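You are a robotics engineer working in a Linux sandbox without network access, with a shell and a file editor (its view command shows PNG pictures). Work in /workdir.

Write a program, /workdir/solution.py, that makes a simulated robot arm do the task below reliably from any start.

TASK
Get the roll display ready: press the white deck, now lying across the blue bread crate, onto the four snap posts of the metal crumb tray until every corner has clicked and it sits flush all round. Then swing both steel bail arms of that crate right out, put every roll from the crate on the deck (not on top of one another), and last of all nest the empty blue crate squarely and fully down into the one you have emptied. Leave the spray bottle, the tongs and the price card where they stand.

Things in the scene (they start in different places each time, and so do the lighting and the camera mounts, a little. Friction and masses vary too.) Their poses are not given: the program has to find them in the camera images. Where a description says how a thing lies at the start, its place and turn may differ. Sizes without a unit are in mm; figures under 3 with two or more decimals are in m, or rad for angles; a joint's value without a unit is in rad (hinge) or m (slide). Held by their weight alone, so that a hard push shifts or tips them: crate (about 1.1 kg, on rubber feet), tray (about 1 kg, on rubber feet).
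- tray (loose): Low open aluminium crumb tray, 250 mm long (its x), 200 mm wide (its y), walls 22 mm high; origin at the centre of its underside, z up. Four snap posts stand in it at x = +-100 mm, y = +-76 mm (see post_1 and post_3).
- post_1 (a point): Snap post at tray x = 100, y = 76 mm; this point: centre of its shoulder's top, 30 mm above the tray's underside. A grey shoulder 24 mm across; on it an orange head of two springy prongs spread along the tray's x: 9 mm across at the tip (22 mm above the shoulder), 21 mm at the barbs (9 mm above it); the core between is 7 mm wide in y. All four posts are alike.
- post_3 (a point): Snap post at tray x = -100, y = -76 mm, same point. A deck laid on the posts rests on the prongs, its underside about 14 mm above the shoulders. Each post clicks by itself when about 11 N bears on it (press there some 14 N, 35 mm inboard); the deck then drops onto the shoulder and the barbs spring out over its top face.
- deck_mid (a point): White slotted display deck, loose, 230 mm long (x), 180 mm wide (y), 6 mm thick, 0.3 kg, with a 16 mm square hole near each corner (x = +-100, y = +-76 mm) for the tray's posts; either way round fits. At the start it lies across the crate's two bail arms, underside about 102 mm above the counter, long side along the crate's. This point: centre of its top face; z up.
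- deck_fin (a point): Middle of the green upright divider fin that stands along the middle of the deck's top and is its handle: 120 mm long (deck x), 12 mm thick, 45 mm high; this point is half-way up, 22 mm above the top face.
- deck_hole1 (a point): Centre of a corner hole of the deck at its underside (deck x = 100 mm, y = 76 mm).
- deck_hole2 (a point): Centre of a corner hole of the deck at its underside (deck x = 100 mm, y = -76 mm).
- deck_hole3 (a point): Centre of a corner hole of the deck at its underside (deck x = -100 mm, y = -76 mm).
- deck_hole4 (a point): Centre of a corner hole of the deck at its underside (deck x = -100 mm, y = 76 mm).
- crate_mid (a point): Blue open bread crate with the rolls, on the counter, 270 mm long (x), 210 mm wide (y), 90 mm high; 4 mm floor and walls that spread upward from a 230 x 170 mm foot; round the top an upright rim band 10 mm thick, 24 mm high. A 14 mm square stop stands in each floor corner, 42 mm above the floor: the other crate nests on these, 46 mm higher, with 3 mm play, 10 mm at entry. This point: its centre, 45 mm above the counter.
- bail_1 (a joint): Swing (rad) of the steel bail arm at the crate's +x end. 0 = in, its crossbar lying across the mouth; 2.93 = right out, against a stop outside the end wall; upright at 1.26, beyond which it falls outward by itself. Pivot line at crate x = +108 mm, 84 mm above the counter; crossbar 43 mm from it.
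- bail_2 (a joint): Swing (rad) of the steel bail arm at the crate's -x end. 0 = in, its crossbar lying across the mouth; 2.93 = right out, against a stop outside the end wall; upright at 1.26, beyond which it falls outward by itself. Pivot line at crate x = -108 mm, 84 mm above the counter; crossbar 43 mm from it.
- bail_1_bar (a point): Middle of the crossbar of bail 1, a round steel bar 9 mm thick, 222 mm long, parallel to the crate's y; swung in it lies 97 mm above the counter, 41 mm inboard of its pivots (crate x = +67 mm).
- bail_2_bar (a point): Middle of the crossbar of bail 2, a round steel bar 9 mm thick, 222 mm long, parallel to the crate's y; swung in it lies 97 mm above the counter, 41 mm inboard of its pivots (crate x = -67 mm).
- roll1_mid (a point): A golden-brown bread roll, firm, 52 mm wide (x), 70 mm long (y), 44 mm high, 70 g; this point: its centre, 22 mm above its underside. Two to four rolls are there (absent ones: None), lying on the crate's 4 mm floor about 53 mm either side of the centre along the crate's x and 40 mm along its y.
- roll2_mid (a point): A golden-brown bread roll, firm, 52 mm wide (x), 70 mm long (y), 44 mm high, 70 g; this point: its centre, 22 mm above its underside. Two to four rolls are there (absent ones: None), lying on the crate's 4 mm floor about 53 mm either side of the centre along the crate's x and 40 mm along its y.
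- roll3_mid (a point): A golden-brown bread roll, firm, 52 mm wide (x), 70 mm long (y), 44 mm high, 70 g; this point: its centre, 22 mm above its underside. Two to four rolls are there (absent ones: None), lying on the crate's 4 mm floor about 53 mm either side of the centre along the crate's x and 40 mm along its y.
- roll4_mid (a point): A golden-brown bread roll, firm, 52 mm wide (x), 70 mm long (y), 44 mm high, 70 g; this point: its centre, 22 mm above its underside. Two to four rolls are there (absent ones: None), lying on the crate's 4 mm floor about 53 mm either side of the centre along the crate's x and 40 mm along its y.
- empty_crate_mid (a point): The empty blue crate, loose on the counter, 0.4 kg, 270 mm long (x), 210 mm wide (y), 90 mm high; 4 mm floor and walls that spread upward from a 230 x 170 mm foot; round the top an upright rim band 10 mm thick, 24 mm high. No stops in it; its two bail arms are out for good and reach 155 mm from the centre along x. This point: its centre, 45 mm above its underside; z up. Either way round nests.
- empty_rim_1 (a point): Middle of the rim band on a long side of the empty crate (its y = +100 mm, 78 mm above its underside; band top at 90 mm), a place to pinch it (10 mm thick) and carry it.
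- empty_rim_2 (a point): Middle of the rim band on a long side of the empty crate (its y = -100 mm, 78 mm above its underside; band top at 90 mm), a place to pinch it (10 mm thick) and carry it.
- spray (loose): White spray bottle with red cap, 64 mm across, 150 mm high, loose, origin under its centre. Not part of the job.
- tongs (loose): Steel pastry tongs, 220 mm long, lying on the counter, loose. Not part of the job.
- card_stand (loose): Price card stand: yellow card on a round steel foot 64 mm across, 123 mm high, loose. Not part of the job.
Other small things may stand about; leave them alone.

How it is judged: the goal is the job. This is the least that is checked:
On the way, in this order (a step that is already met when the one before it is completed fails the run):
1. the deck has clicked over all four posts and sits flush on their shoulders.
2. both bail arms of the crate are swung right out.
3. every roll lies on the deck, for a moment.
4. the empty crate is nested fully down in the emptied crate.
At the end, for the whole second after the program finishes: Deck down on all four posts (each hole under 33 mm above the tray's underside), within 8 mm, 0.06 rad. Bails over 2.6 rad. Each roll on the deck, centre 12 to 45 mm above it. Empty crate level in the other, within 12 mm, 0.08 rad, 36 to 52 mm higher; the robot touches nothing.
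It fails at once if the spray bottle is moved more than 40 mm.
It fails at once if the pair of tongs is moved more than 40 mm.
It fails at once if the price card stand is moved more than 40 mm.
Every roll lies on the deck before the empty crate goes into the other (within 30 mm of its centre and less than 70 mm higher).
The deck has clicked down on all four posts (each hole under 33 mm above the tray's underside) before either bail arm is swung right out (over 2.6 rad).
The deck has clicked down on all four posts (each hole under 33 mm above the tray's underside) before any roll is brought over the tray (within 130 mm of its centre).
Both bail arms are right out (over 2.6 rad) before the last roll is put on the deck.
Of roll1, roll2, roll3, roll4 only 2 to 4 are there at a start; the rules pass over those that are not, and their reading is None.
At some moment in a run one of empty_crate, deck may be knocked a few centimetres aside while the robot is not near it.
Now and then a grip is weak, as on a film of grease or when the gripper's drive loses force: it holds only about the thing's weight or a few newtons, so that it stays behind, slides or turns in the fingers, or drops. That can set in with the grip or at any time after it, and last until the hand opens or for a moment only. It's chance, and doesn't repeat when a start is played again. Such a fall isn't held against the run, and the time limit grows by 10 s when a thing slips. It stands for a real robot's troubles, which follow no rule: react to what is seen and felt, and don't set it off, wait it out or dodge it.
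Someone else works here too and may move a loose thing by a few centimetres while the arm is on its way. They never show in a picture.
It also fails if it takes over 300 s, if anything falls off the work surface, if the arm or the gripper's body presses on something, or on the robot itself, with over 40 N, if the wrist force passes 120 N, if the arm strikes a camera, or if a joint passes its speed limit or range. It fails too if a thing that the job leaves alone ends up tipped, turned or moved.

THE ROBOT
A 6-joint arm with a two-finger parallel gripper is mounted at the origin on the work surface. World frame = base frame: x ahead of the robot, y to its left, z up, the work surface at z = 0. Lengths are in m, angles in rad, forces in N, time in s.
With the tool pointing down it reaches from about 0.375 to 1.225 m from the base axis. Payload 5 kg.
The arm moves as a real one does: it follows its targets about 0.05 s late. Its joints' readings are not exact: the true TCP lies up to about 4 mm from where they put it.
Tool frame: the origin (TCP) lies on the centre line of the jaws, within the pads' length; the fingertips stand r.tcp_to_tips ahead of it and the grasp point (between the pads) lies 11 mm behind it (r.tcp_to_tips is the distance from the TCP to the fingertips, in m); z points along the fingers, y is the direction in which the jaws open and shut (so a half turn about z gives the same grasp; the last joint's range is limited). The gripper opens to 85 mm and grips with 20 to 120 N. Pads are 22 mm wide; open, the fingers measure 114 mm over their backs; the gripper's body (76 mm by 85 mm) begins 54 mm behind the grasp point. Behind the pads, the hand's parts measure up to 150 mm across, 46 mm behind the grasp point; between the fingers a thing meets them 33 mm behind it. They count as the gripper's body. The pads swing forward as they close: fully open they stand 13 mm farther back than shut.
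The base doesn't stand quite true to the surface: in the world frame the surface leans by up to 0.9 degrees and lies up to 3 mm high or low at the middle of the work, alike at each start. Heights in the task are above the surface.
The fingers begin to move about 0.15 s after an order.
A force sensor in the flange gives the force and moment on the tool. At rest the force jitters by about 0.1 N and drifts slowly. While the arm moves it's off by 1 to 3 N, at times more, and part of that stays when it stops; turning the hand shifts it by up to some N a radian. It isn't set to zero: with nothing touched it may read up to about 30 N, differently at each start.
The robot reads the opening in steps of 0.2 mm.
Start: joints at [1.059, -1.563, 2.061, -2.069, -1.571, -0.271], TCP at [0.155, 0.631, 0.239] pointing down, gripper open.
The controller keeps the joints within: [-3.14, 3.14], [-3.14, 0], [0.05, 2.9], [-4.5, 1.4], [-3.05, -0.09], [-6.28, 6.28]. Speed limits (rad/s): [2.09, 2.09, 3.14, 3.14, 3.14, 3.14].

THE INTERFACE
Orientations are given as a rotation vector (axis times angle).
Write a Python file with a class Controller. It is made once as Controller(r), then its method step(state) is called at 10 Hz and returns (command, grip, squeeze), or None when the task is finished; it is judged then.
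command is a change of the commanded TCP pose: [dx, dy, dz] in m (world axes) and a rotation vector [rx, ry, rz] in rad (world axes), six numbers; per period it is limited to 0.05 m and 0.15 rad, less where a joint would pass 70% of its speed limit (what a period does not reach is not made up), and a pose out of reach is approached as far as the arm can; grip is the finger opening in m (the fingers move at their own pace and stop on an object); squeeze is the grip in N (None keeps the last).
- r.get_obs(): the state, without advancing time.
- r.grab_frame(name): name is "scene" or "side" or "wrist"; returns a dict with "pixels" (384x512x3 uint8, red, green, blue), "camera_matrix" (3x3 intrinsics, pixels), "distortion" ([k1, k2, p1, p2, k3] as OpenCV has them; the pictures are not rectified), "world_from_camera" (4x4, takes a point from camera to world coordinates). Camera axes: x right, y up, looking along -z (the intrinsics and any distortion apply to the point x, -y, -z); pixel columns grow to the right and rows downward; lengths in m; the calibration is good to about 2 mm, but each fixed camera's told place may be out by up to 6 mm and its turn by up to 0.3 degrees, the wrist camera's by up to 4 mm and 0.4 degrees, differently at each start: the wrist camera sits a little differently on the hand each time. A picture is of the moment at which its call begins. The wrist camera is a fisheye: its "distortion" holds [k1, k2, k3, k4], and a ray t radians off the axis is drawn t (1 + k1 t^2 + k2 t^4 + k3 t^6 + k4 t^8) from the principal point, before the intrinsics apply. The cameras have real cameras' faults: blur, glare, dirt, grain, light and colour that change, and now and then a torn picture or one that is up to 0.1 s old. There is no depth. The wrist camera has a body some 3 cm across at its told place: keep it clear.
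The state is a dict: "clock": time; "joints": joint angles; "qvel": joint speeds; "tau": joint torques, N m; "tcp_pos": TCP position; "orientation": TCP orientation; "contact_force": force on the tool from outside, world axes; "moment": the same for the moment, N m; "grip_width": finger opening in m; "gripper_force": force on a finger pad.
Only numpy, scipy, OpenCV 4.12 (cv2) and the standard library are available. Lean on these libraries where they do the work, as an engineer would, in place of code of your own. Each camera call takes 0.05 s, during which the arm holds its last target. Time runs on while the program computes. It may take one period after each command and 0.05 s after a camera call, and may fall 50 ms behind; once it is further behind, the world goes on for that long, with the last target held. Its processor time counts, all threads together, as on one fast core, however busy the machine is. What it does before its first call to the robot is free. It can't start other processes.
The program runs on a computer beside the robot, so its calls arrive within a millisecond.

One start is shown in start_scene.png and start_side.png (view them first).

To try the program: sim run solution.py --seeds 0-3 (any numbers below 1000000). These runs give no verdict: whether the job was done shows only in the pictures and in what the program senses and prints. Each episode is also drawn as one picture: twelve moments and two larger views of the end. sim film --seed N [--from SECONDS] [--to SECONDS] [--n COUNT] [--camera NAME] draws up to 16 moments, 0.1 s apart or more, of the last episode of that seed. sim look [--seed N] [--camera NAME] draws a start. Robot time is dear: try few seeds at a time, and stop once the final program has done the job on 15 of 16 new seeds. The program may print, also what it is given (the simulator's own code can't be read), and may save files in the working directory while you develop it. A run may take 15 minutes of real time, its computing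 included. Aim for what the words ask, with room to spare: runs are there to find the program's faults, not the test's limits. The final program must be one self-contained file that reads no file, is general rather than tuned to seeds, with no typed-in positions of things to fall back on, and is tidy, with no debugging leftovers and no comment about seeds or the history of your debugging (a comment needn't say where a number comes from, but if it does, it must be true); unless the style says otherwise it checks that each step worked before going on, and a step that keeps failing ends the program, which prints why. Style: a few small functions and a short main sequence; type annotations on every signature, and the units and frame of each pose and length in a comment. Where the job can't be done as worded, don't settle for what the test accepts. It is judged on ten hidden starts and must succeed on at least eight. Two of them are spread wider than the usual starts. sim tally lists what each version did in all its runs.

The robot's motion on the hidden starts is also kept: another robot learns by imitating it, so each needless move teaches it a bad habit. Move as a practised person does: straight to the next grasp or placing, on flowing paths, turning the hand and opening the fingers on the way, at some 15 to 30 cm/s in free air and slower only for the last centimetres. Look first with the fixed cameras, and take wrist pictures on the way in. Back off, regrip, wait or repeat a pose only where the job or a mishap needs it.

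View /workdir/start_scene.png

View /workdir/start_side.png

```bash
cd /workdir; ls -la; sim --help; sim run --help; sim look --help; sim film --help; nproc; python3 -V; python3 -c "import cv2,scipy,numpy;print(cv2.__version__,scipy.__version__,numpy.__version__)"; pip list 2>/dev/null
```

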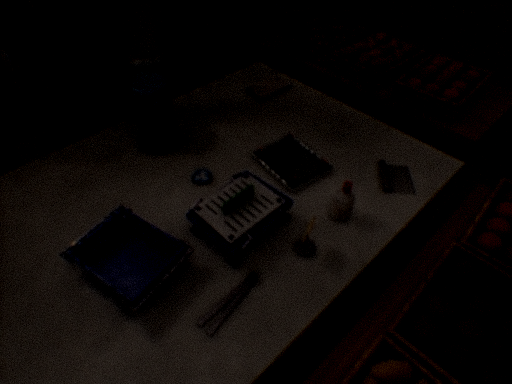

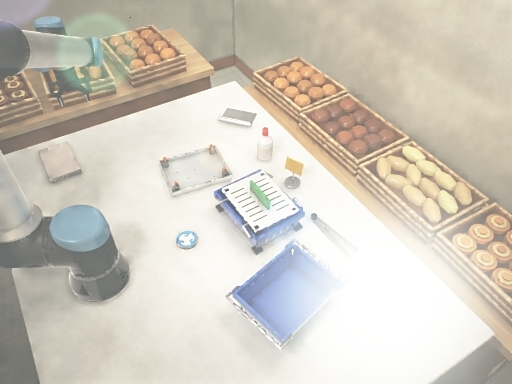

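```text
total 432
drwxr-xr-x  3 agent agent   4096 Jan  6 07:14 .
drwxr-xr-x 23 root  root    4096 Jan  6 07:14 ..
drwxr-xr-x  2 agent agent   4096 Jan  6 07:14 pics
-rw-r--r--  1 agent agent 191065 Jan  1  1970 start_scene.png
-rw-r--r--  1 agent agent 233912 Jan  1  1970 start_side.png
usage: sim [-h] {run,look,film,tally} ...

positional arguments:
  {run,look,film,tally}

options:
  -h, --help            show this help message and exit
usage: sim run [-h] [--seeds SEEDS] [--film] program

positional arguments:
  program

options:
  -h, --help     show this help message and exit
  --seeds SEEDS
  --film
usage: sim look [-h] [--seed SEED] [--camera CAMERA]

options:
  -h, --help       show this help message and exit
  --seed SEED
  --camera CAMERA
usage: sim film [-h] [--seed SEED] [--from START] [--to STOP] [--n N]
                [--camera CAMERA]

options:
  -h, --help       show this help message and exit
  --seed SEED
  --from START
  --to STOP
  --n N
  --camera CAMERA
4
Python 3.13.15
4.12.0 1.16.1 2.3.5
```

```bash
cd /workdir; ls pics; for s in 0 1 2; do sim look --seed $s; done; sim look --seed 0 --camera wrist; ls pics; sim tally
```

```text
picture: /workdir/pics/look_1.png
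picture: /workdir/pics/look_2.png
picture: /workdir/pics/look_3.png
picture: /workdir/pics/look_4.png
look_1.png
look_2.png
look_3.png
look_4.png
no runs yet
```

View /workdir/pics/look_1.png

View /workdir/pics/look_2.png

View /workdir/pics/look_4.png

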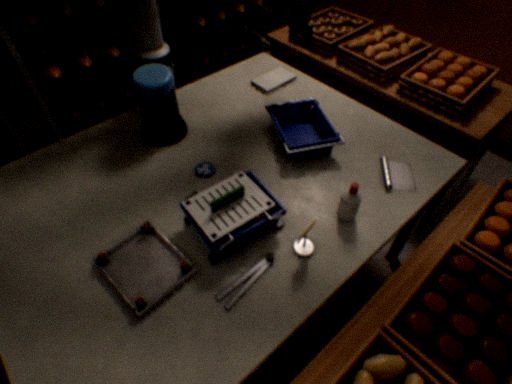

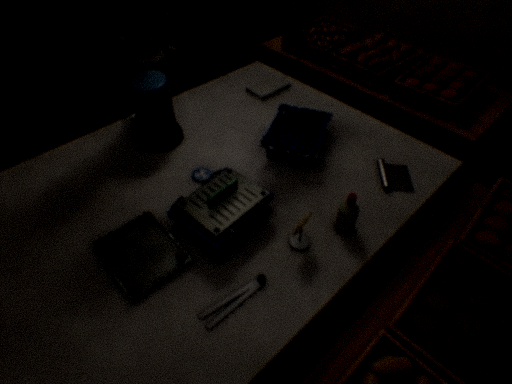

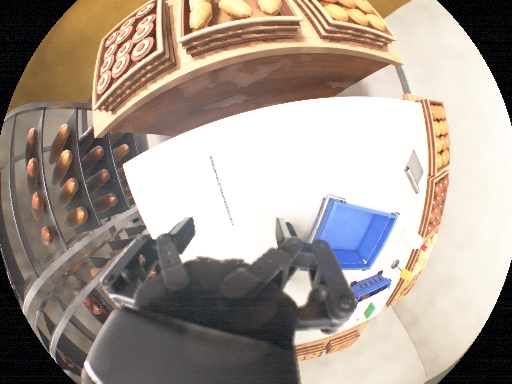

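```bash
cd /workdir; mkdir -p data; cat > cap.py <<'E'
import numpy as np, pickle, os, time
class Controller:
    def __init__(s, r):
        s.r=r; s.n=0; s.fr=[]
        print([a for a in dir(r) if not a.startswith('_')], r.tcp_to_tips)
    def step(s, st):
        s.n+=1
        for c in ('scene','side','wrist'):
            f=s.r.grab_frame(c); f['name']=c; f['state']=s.r.get_obs(); s.fr.append(f)
        if s.n==4:
            k=len(os.listdir('/workdir/data'))
            pickle.dump(s.fr,open(f'/workdir/data/cap{k}.pkl','wb'))
            print(k)
            if k==0:
                print(st)
                for f in s.fr[:3]: print({k:v for k,v in f.items() if k not in('pixels','state')})
            return None
        return [0]*6,0.085,None
E
time sim run cap.py --seeds 0-11; ls data pics
```

```text
seed 0: ran (2.2 s)
  peaks (forces smoothed over 0.04 s; joint_speed as a share of its limit): {'wrist_N': 0.03, 'joint_speed': 0.0}
  printed:
    ['Unreachable', 'get_obs', 'grab_frame', 'tcp_to_tips'] 0.008
    1
seed 1: ran (2.2 s)
  peaks (forces smoothed over 0.04 s; joint_speed as a share of its limit): {'wrist_N': 0.03, 'joint_speed': 0.0}
  printed:
    ['Unreachable', 'get_obs', 'grab_frame', 'tcp_to_tips'] 0.008
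    2
seed 2: ran (2.2 s)
  peaks (forces smoothed over 0.04 s; joint_speed as a share of its limit): {'wrist_N': 0.03, 'joint_speed': 0.0}
  printed:
    ['Unreachable', 'get_obs', 'grab_frame', 'tcp_to_tips'] 0.008
    0
    {'clock': 0.75, 'joints': array([ 1.05900361, -1.56330687,  2.06120074, -2.06879595, -1.57079717,
           -0.27099669]), 'qvel': array([-1.31869307e-04,  1.34823016e-05, -1.29132109e-03,  6.75523555e-04,
           -2.74898277e-04,  6.35447739e-04]), 'tau': array([ 2.35392543e-01, -4.25252231e+01, -4.12420976e+01, -4.09517616e+00,
           -7.87021254e-03,  3.88273974e-03]), 'tcp_pos': array([0.15501799, 0.63126214, 0.23934951]), 'orientation': array([-2.47214036e+00, -1.93852424e+00, -1.53904099e-04]), 'contact_force': array([ -0.33288419,  -4.39055274, -17.440923  ]), 'moment': array([ 0.12925301,  0.24930752, -0.06365523]), 'gripper_force': 0.0, 'grip_width': 0.085075}
    {'camera_matrix': array([[343.84,   0.  , 256.3 ],
           [  0.  , 343.68, 191.82],
           [  0.  ,   0.  ,   1.  ]]), 'distortion': array([-0.028 ,  0.0185,  0.    ,  0.    ,  0.    ]), 'world_from_camera': array([[ 0.66541612, -0.55336062,  0.50101238,  1.14095335],
           [ 0.74640552,  0.50222852, -0.43662948, -0.48701979],
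           [-0.01000914,  0.66449871,  0.74722238,  0.92061461],
           [ 0.        ,  0.        ,  0.        ,  1.        ]]), 'name': 'scene'}
    {'camera_matrix': array([[431.68,   0.  , 255.5 ],
           [  0.  , 431.68, 191.5 ],
           [  0.  ,   0.  ,   1.  ]]), 'distortion': array([0., 0., 0., 0., 0.]), 'world_from_camera': array([[ 0.84929293,  0.37927638, -0.36722058,  0.02424819],
           [-0.52781135,  0.62426627, -0.57593994, -0.90533471],
           [ 0.01080301,  0.6829649 ,  0.7303713 ,  1.24305667],
           [ 0.        ,  0.        ,  0.        ,  1.        ]]), 'name': 'side'}
    {'camera_matrix': array([[143.072     ,   0.        , 256.11866667],
           [  0.        , 143.072     , 191.596     ],
           [  0.        ,   0.        ,   1.        ]]), 'distortion': array([ 0.07235, -0.02833,  0.00294, -0.00041]), 'world_from_camera': array([[ 0.97104581,  0.23001498,  0.0645225 ,  0.19495555],
           [-0.23888731,  0.93300893,  0.26912301,  0.69339876],
           [ 0.00170225, -0.27674437,  0.96094207,  0.3744526 ],
           [ 0.        ,  0.        ,  0.        ,  1.        ]]), 'name': 'wrist'}
seed 3: ran (2.2 s)
  peaks (forces smoothed over 0.04 s; joint_speed as a share of its limit): {'wrist_N': 0.03, 'joint_speed': 0.0}
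  printed:
    ['Unreachable', 'get_obs', 'grab_frame', 'tcp_to_tips'] 0.008
    3
seed 4: ran (2.2 s)
  peaks (forces smoothed over 0.04 s; joint_speed as a share of its limit): {'wrist_N': 0.03, 'joint_speed': 0.0}
  printed:
    ['Unreachable', 'get_obs', 'grab_frame', 'tcp_to_tips'] 0.008
    4
seed 5: ran (2.2 s)
  peaks (forces smoothed over 0.04 s; joint_speed as a share of its limit): {'wrist_N': 0.03, 'joint_speed': 0.0}
  printed:
    ['Unreachable', 'get_obs', 'grab_frame', 'tcp_to_tips'] 0.008
    6
seed 6: ran (2.2 s)
  peaks (forces smoothed over 0.04 s; joint_speed as a share of its limit): {'wrist_N': 0.03, 'joint_speed': 0.0}
  printed:
    ['Unreachable', 'get_obs', 'grab_frame', 'tcp_to_tips'] 0.008
    5
seed 7: ran (2.2 s)
  peaks (forces smoothed over 0.04 s; joint_speed as a share of its limit): {'wrist_N': 0.03, 'joint_speed': 0.0}
  printed:
    ['Unreachable', 'get_obs', 'grab_frame', 'tcp_to_tips'] 0.008
    7
seed 8: ran (2.2 s)
  peaks (forces smoothed over 0.04 s; joint_speed as a share of its limit): {'wrist_N': 0.03, 'joint_speed': 0.0}
  printed:
    ['Unreachable', 'get_obs', 'grab_frame', 'tcp_to_tips'] 0.008
    8
seed 9: ran (2.2 s)
  peaks (forces smoothed over 0.04 s; joint_speed as a share of its limit): {'wrist_N': 0.03, 'joint_speed': 0.0}
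  printed:
    ['Unreachable', 'get_obs', 'grab_frame', 'tcp_to_tips'] 0.008
    9
seed 10: ran (2.2 s)
  peaks (forces smoothed over 0.04 s; joint_speed as a share of its limit): {'wrist_N': 0.03, 'joint_speed': 0.0}
  printed:
    ['Unreachable', 'get_obs', 'grab_frame', 'tcp_to_tips'] 0.008
    10
seed 11: ran (2.2 s)
  peaks (forces smoothed over 0.04 s; joint_speed as a share of its limit): {'wrist_N': 0.03, 'joint_speed': 0.0}
  printed:
    ['Unreachable', 'get_obs', 'grab_frame', 'tcp_to_tips'] 0.008
    11
seed 0 drawn, picture: /workdir/pics/film_12_0.png
seed 1 drawn, picture: /workdir/pics/film_12_1.png
seed 2 drawn, picture: /workdir/pics/film_12_2.png
seed 3 drawn, picture: /workdir/pics/film_12_3.png
seed 4 drawn, picture: /workdir/pics/film_12_4.png
seed 5 drawn, picture: /workdir/pics/film_12_5.png
seed 6 drawn, picture: /workdir/pics/film_12_6.png
seed 7 drawn, picture: /workdir/pics/film_12_7.png
seed 8 drawn, picture: /workdir/pics/film_12_8.png
seed 9 drawn, picture: /workdir/pics/film_12_9.png
seed 10 drawn, picture: /workdir/pics/film_12_10.png
seed 11 drawn, picture: /workdir/pics/film_12_11.png
12 run
data:
cap0.pkl
cap1.pkl
cap10.pkl
cap11.pkl
cap2.pkl
cap3.pkl
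cap4.pkl
cap5.pkl
cap6.pkl
cap7.pkl
cap8.pkl
cap9.pkl

pics:
film_12_0.png
film_12_1.png
film_12_10.png
film_12_11.png
film_12_2.png
film_12_3.png
film_12_4.png
film_12_5.png
film_12_6.png
film_12_7.png
film_12_8.png
film_12_9.png
look_1.png
look_2.png
look_3.png
look_4.png

real	0m48.348s
user	0m0.030s
sys	0m0.008s
```

```bash
cd /workdir; cat > mont.py <<'E'
import pickle,numpy as np,cv2
for cam in ('scene','side','wrist'):
    ims=[]
    for k in range(12):
        fr=[f for f in pickle.load(open(f'data/cap{k}.pkl','rb')) if f['name']==cam]
        im=fr[0]['pixels']
        if cam=='scene':
            im=np.mean([f['pixels'] for f in fr],0); im=(255*np.clip(im/np.percentile(im,99.5),0,1)**.7).astype(np.uint8)
        ims.append(im[...,::-1])
        if cam=='wrist':
            from scipy.spatial.transform import Rotation as R
            st=fr[0]['state'];T=np.eye(4);T[:3,:3]=R.from_rotvec(st['orientation']).as_matrix();T[:3,3]=st['tcp_pos']
            X=np.linalg.inv(T)@fr[0]['world_from_camera']
            if k<3: print(X.round(4))
    cv2.imwrite(f'pics/m_{cam}.png',np.vstack([np.hstack(ims[i*4:i*4+4]) for i in range(3)]))
E
python3 mont.py
```

View /workdir/pics/m_scene.png

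View /workdir/pics/m_side.png

View /workdir/pics/m_wrist.png

View /workdir/pics/film_12_0.png

```text
[[-4.000e-04  9.609e-01  2.768e-01  6.990e-02]
 [ 1.000e+00  9.000e-04 -1.500e-03  2.400e-02]
 [-1.700e-03  2.768e-01 -9.609e-01 -1.351e-01]
 [ 0.000e+00  0.000e+00  0.000e+00  1.000e+00]]
[[-4.000e-04  9.609e-01  2.768e-01  6.990e-02]
 [ 1.000e+00  9.000e-04 -1.500e-03  2.400e-02]
 [-1.700e-03  2.768e-01 -9.609e-01 -1.351e-01]
 [ 0.000e+00  0.000e+00  0.000e+00  1.000e+00]]
[[-4.000e-04  9.609e-01  2.768e-01  6.990e-02]
 [ 1.000e+00  9.000e-04 -1.500e-03  2.400e-02]
 [-1.700e-03  2.768e-01 -9.609e-01 -1.351e-01]
 [ 0.000e+00  0.000e+00  0.000e+00  1.000e+00]]
```

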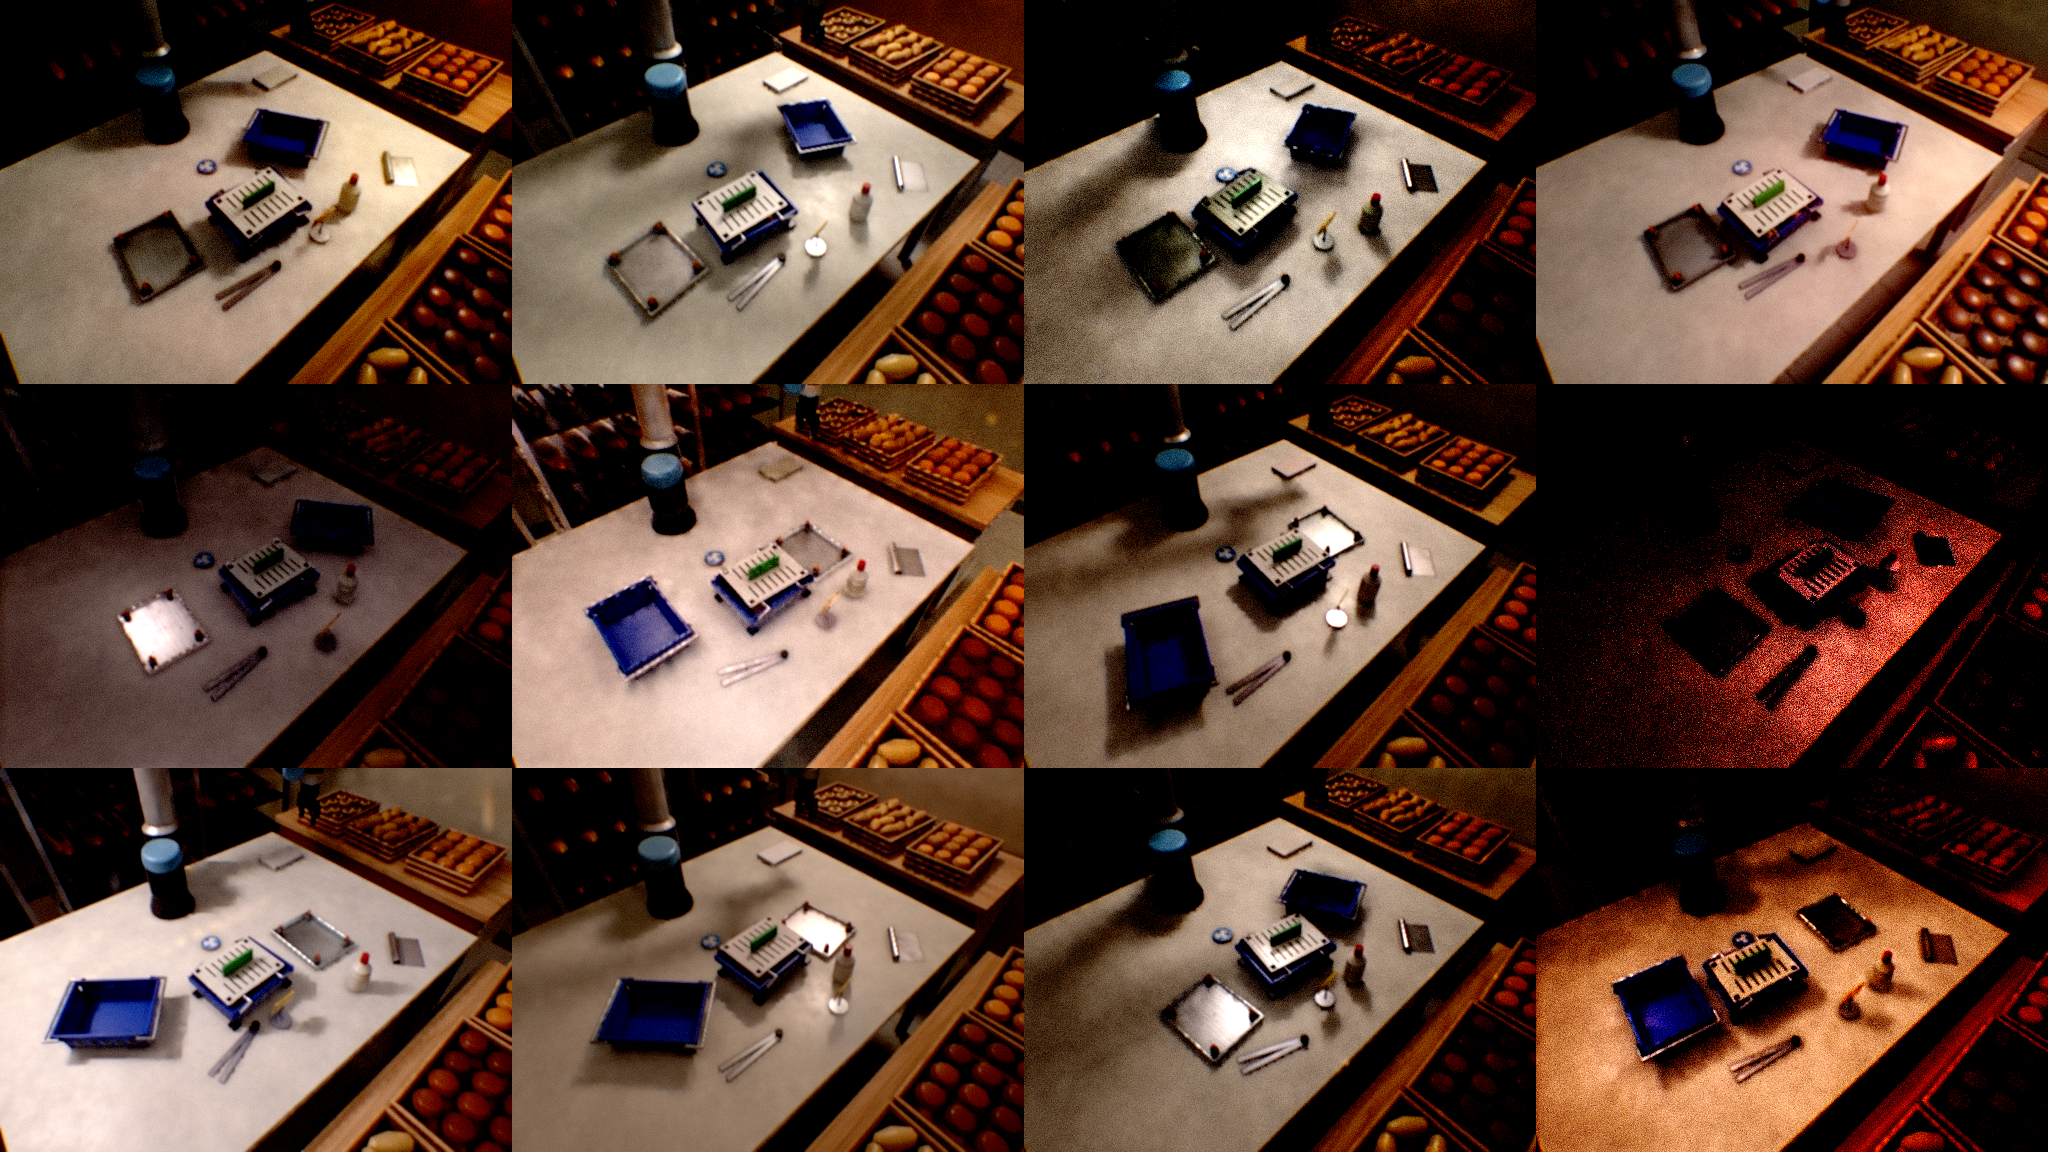

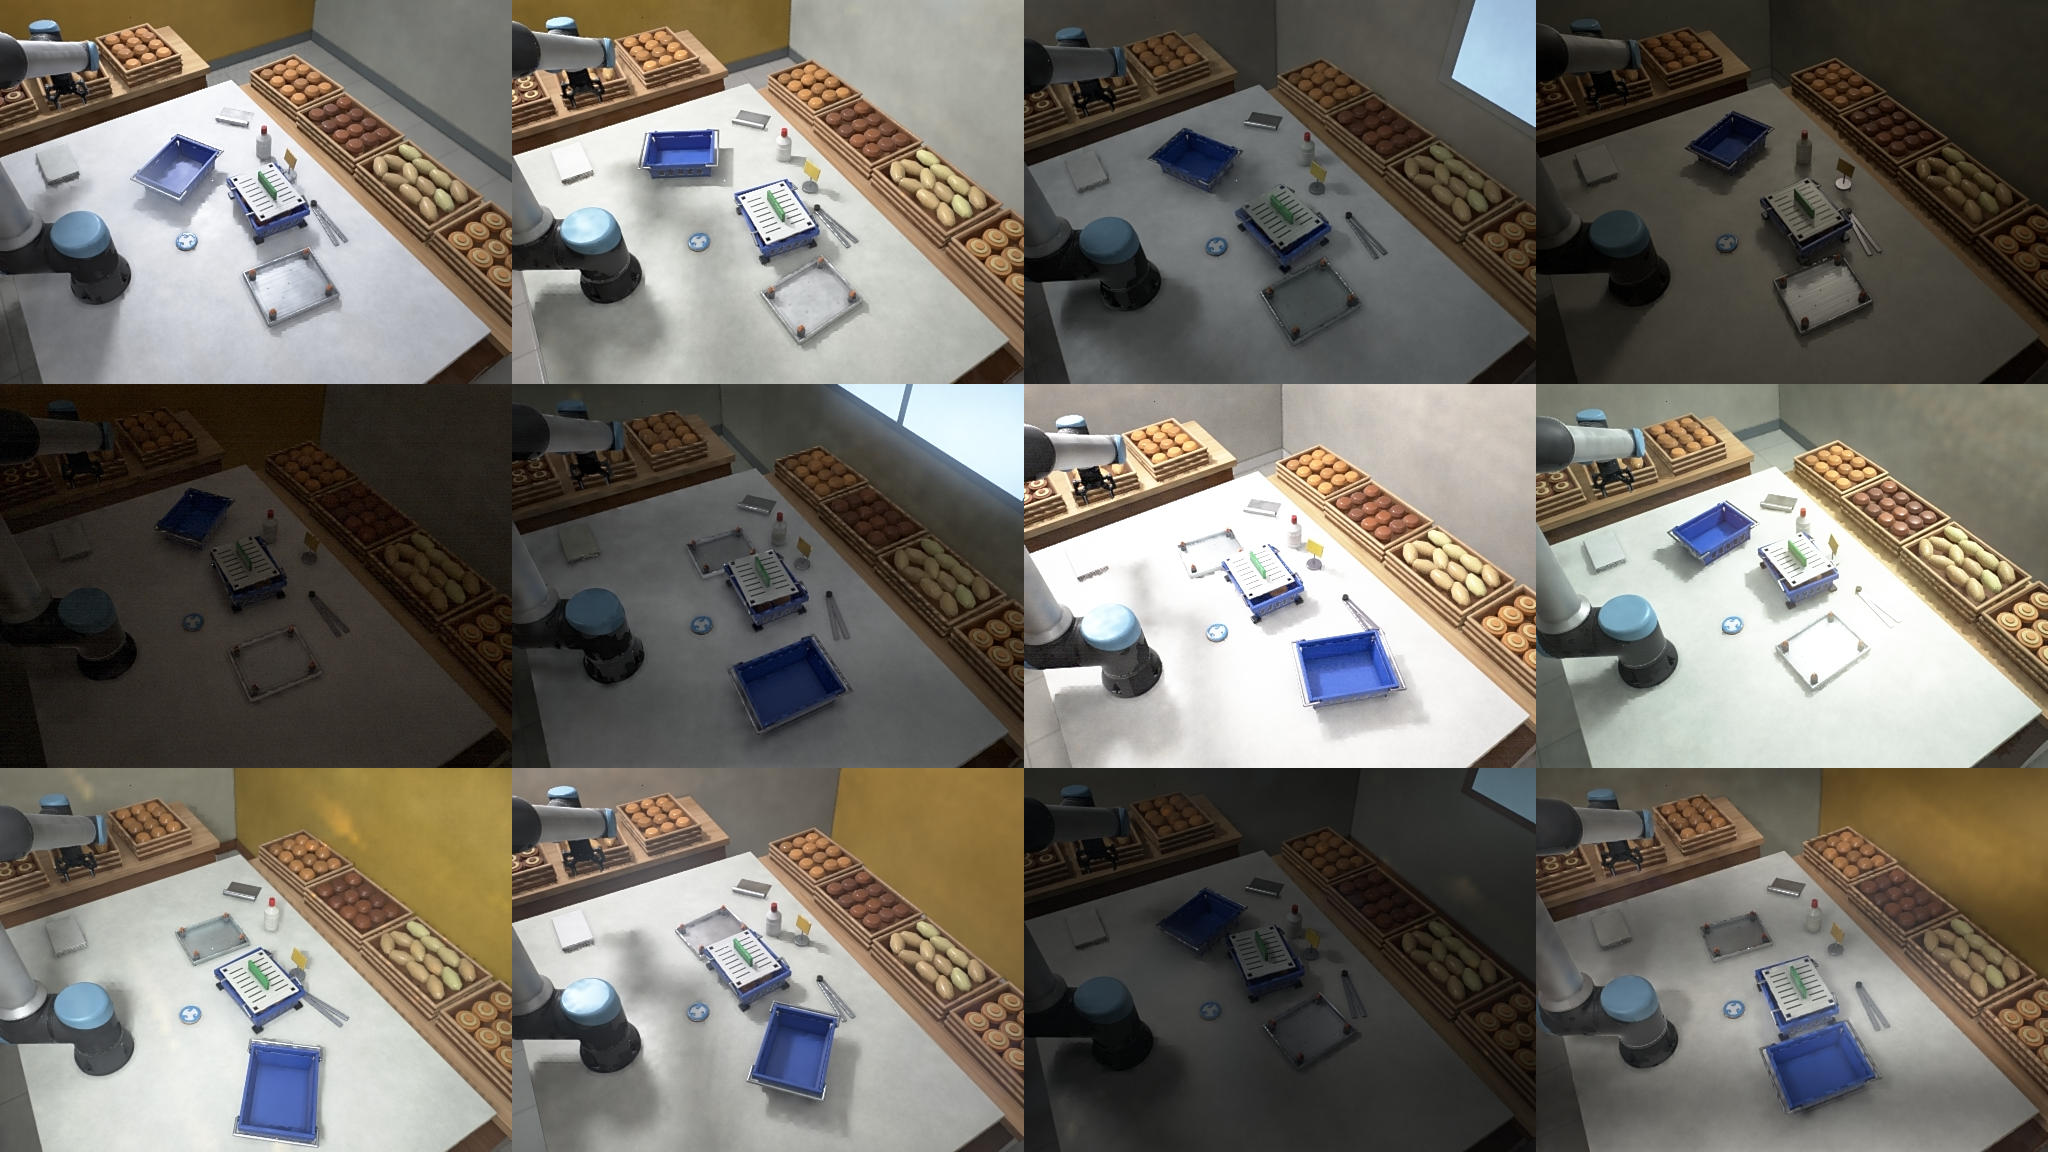

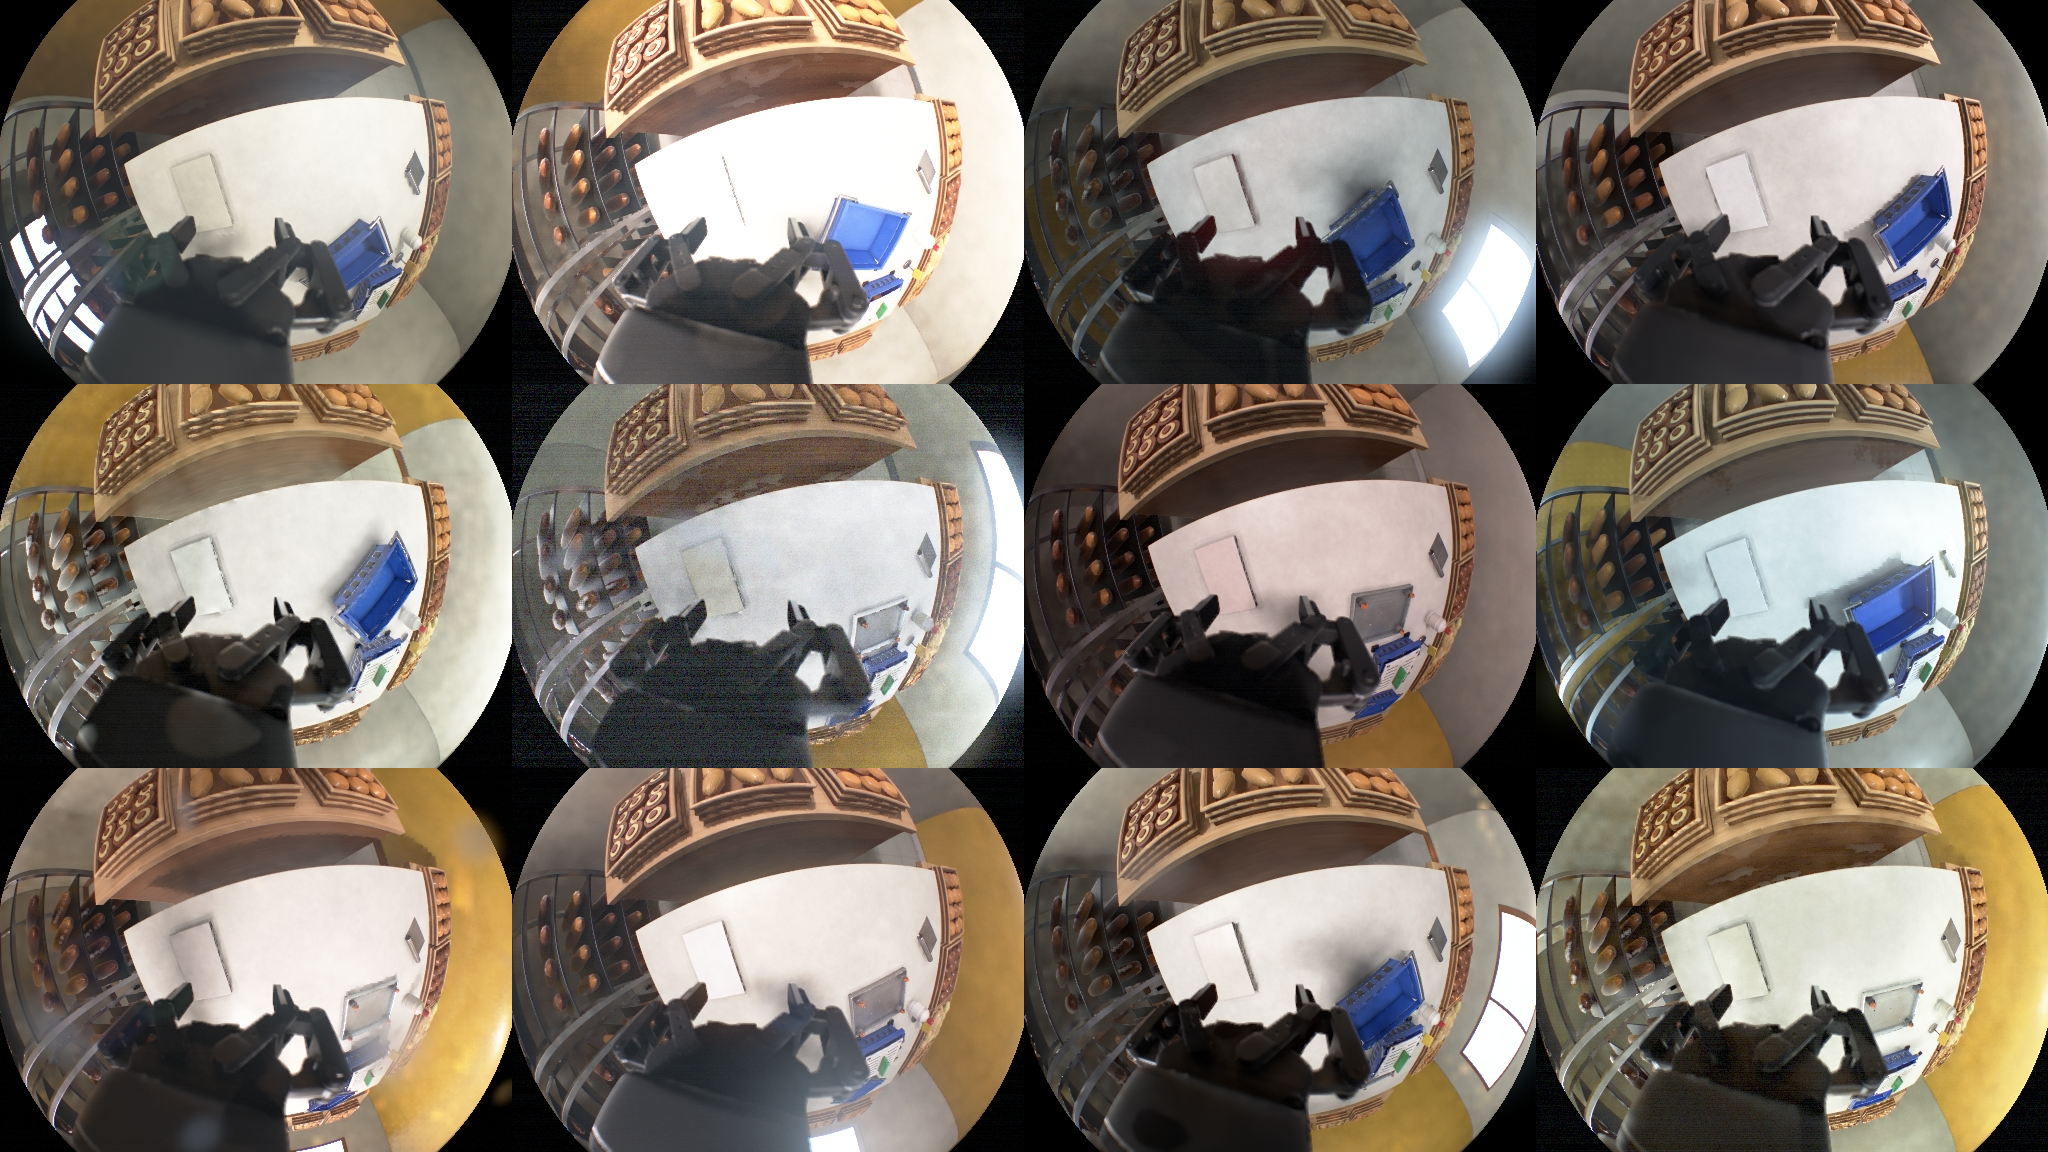

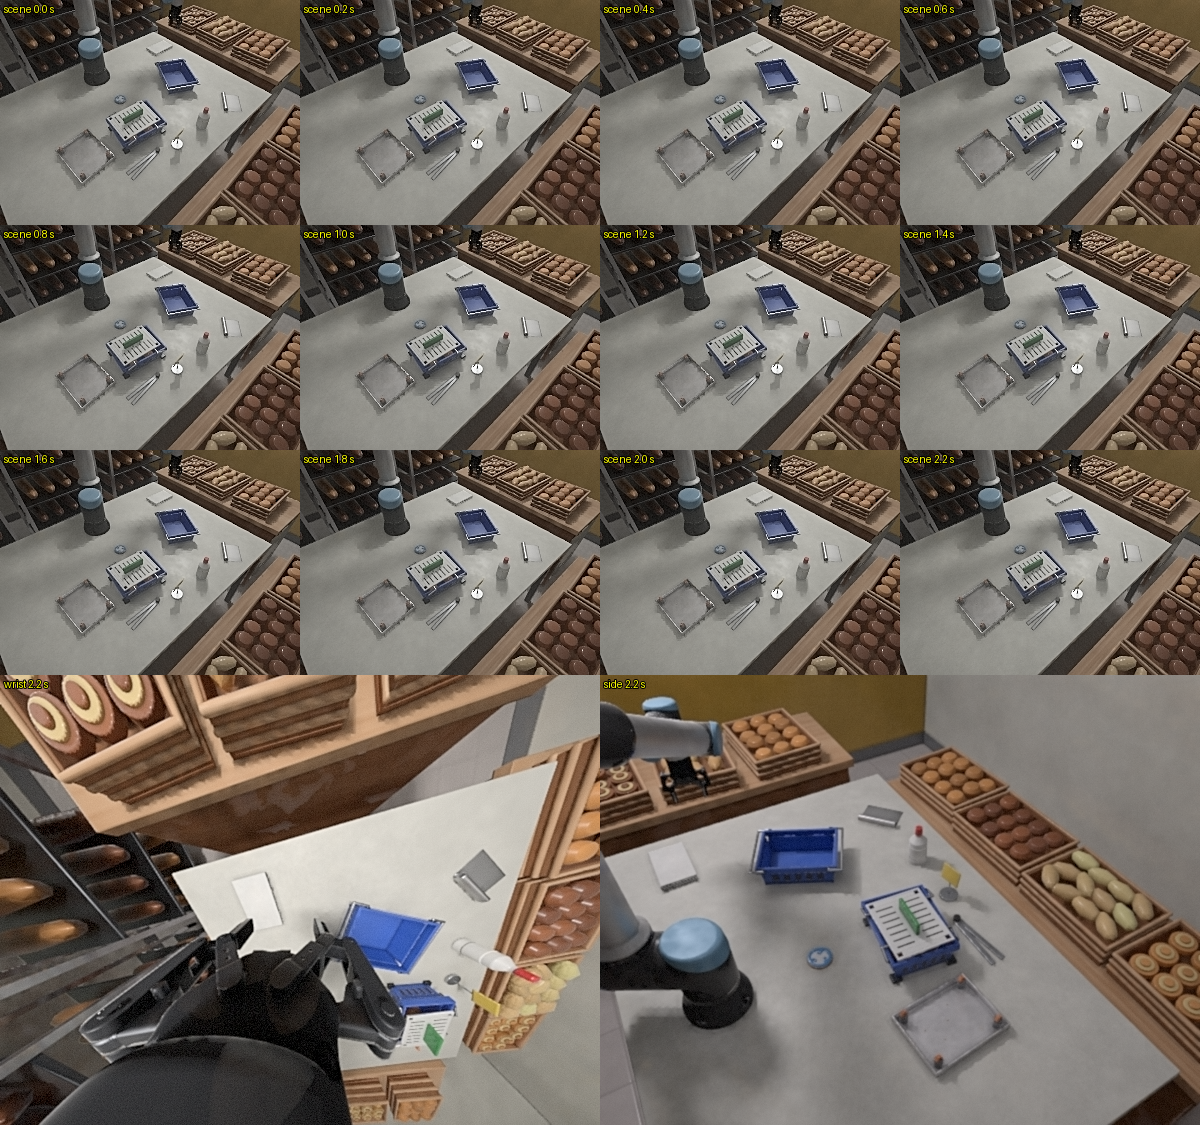

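```bash
cd /workdir; cat > dev.py <<'E'
import pickle,numpy as np,cv2
def proj(f,P):
    T=f['world_from_camera'];p=(P-T[:3,3])@T[:3,:3]*[1,-1,-1];K=f['camera_matrix'];d=f['distortion']
    if len(d)==4:
        r=np.hypot(p[...,0],p[...,1])+1e-9;t=np.arctan2(r,p[...,2]);t2=t*t
        s=t*(1+t2*(d[0]+t2*(d[1]+t2*(d[2]+t2*d[3]))))/r
    else:
        r2=(p[...,0]**2+p[...,1]**2)/p[...,2]**2;s=(1+d[0]*r2+d[1]*r2*r2)/p[...,2]
    return np.stack([K[0,0]*s*p[...,0]+K[0,2],K[1,1]*s*p[...,1]+K[1,2]],-1)
def rect(f,z,x0=.2,x1=1.1,y0=-.6,y1=.6,res=.002,im=None):
    X,Y=np.meshgrid(np.arange(x0,x1,res),np.arange(y1,y0,-res))
    uv=proj(f,np.stack([X,Y,0*X+z],-1)).astype(np.float32)
    return cv2.remap(f['pixels'] if im is None else im,uv,None,cv2.INTER_CUBIC)
def load(k,cam=None): return [f for f in pickle.load(open(f'data/{k}.pkl','rb')) if cam in (None,f['name'])]
def grid(ims,n,name):
    ims=list(ims)
    while len(ims)%n: ims.append(ims[0]*0)
    cv2.imwrite(f'pics/{name}.png',np.vstack([np.hstack(ims[i:i+n]) for i in range(0,len(ims),n)])[...,::-1])
E
python3 -c "
from dev import *
ims=[]
for k in range(12):
    f=load(f'cap{k}','side')[0]; im=rect(f,.09,res=.0025); im=np.clip(im*(230/np.percentile(im,98)),0,255).astype(np.uint8)
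    im[::40,:]//=2; im[:,::40]//=2
    ims.append(im)
grid(ims,6,'a')
f=load('cap1','side')[0];cv2.imwrite('pics/b.png',cv2.resize(f['pixels'][110:360,110:380,::-1],None,fx=4,fy=4,interpolation=cv2.INTER_CUBIC))
"
```

View /workdir/pics/a.png

View /workdir/pics/b.png

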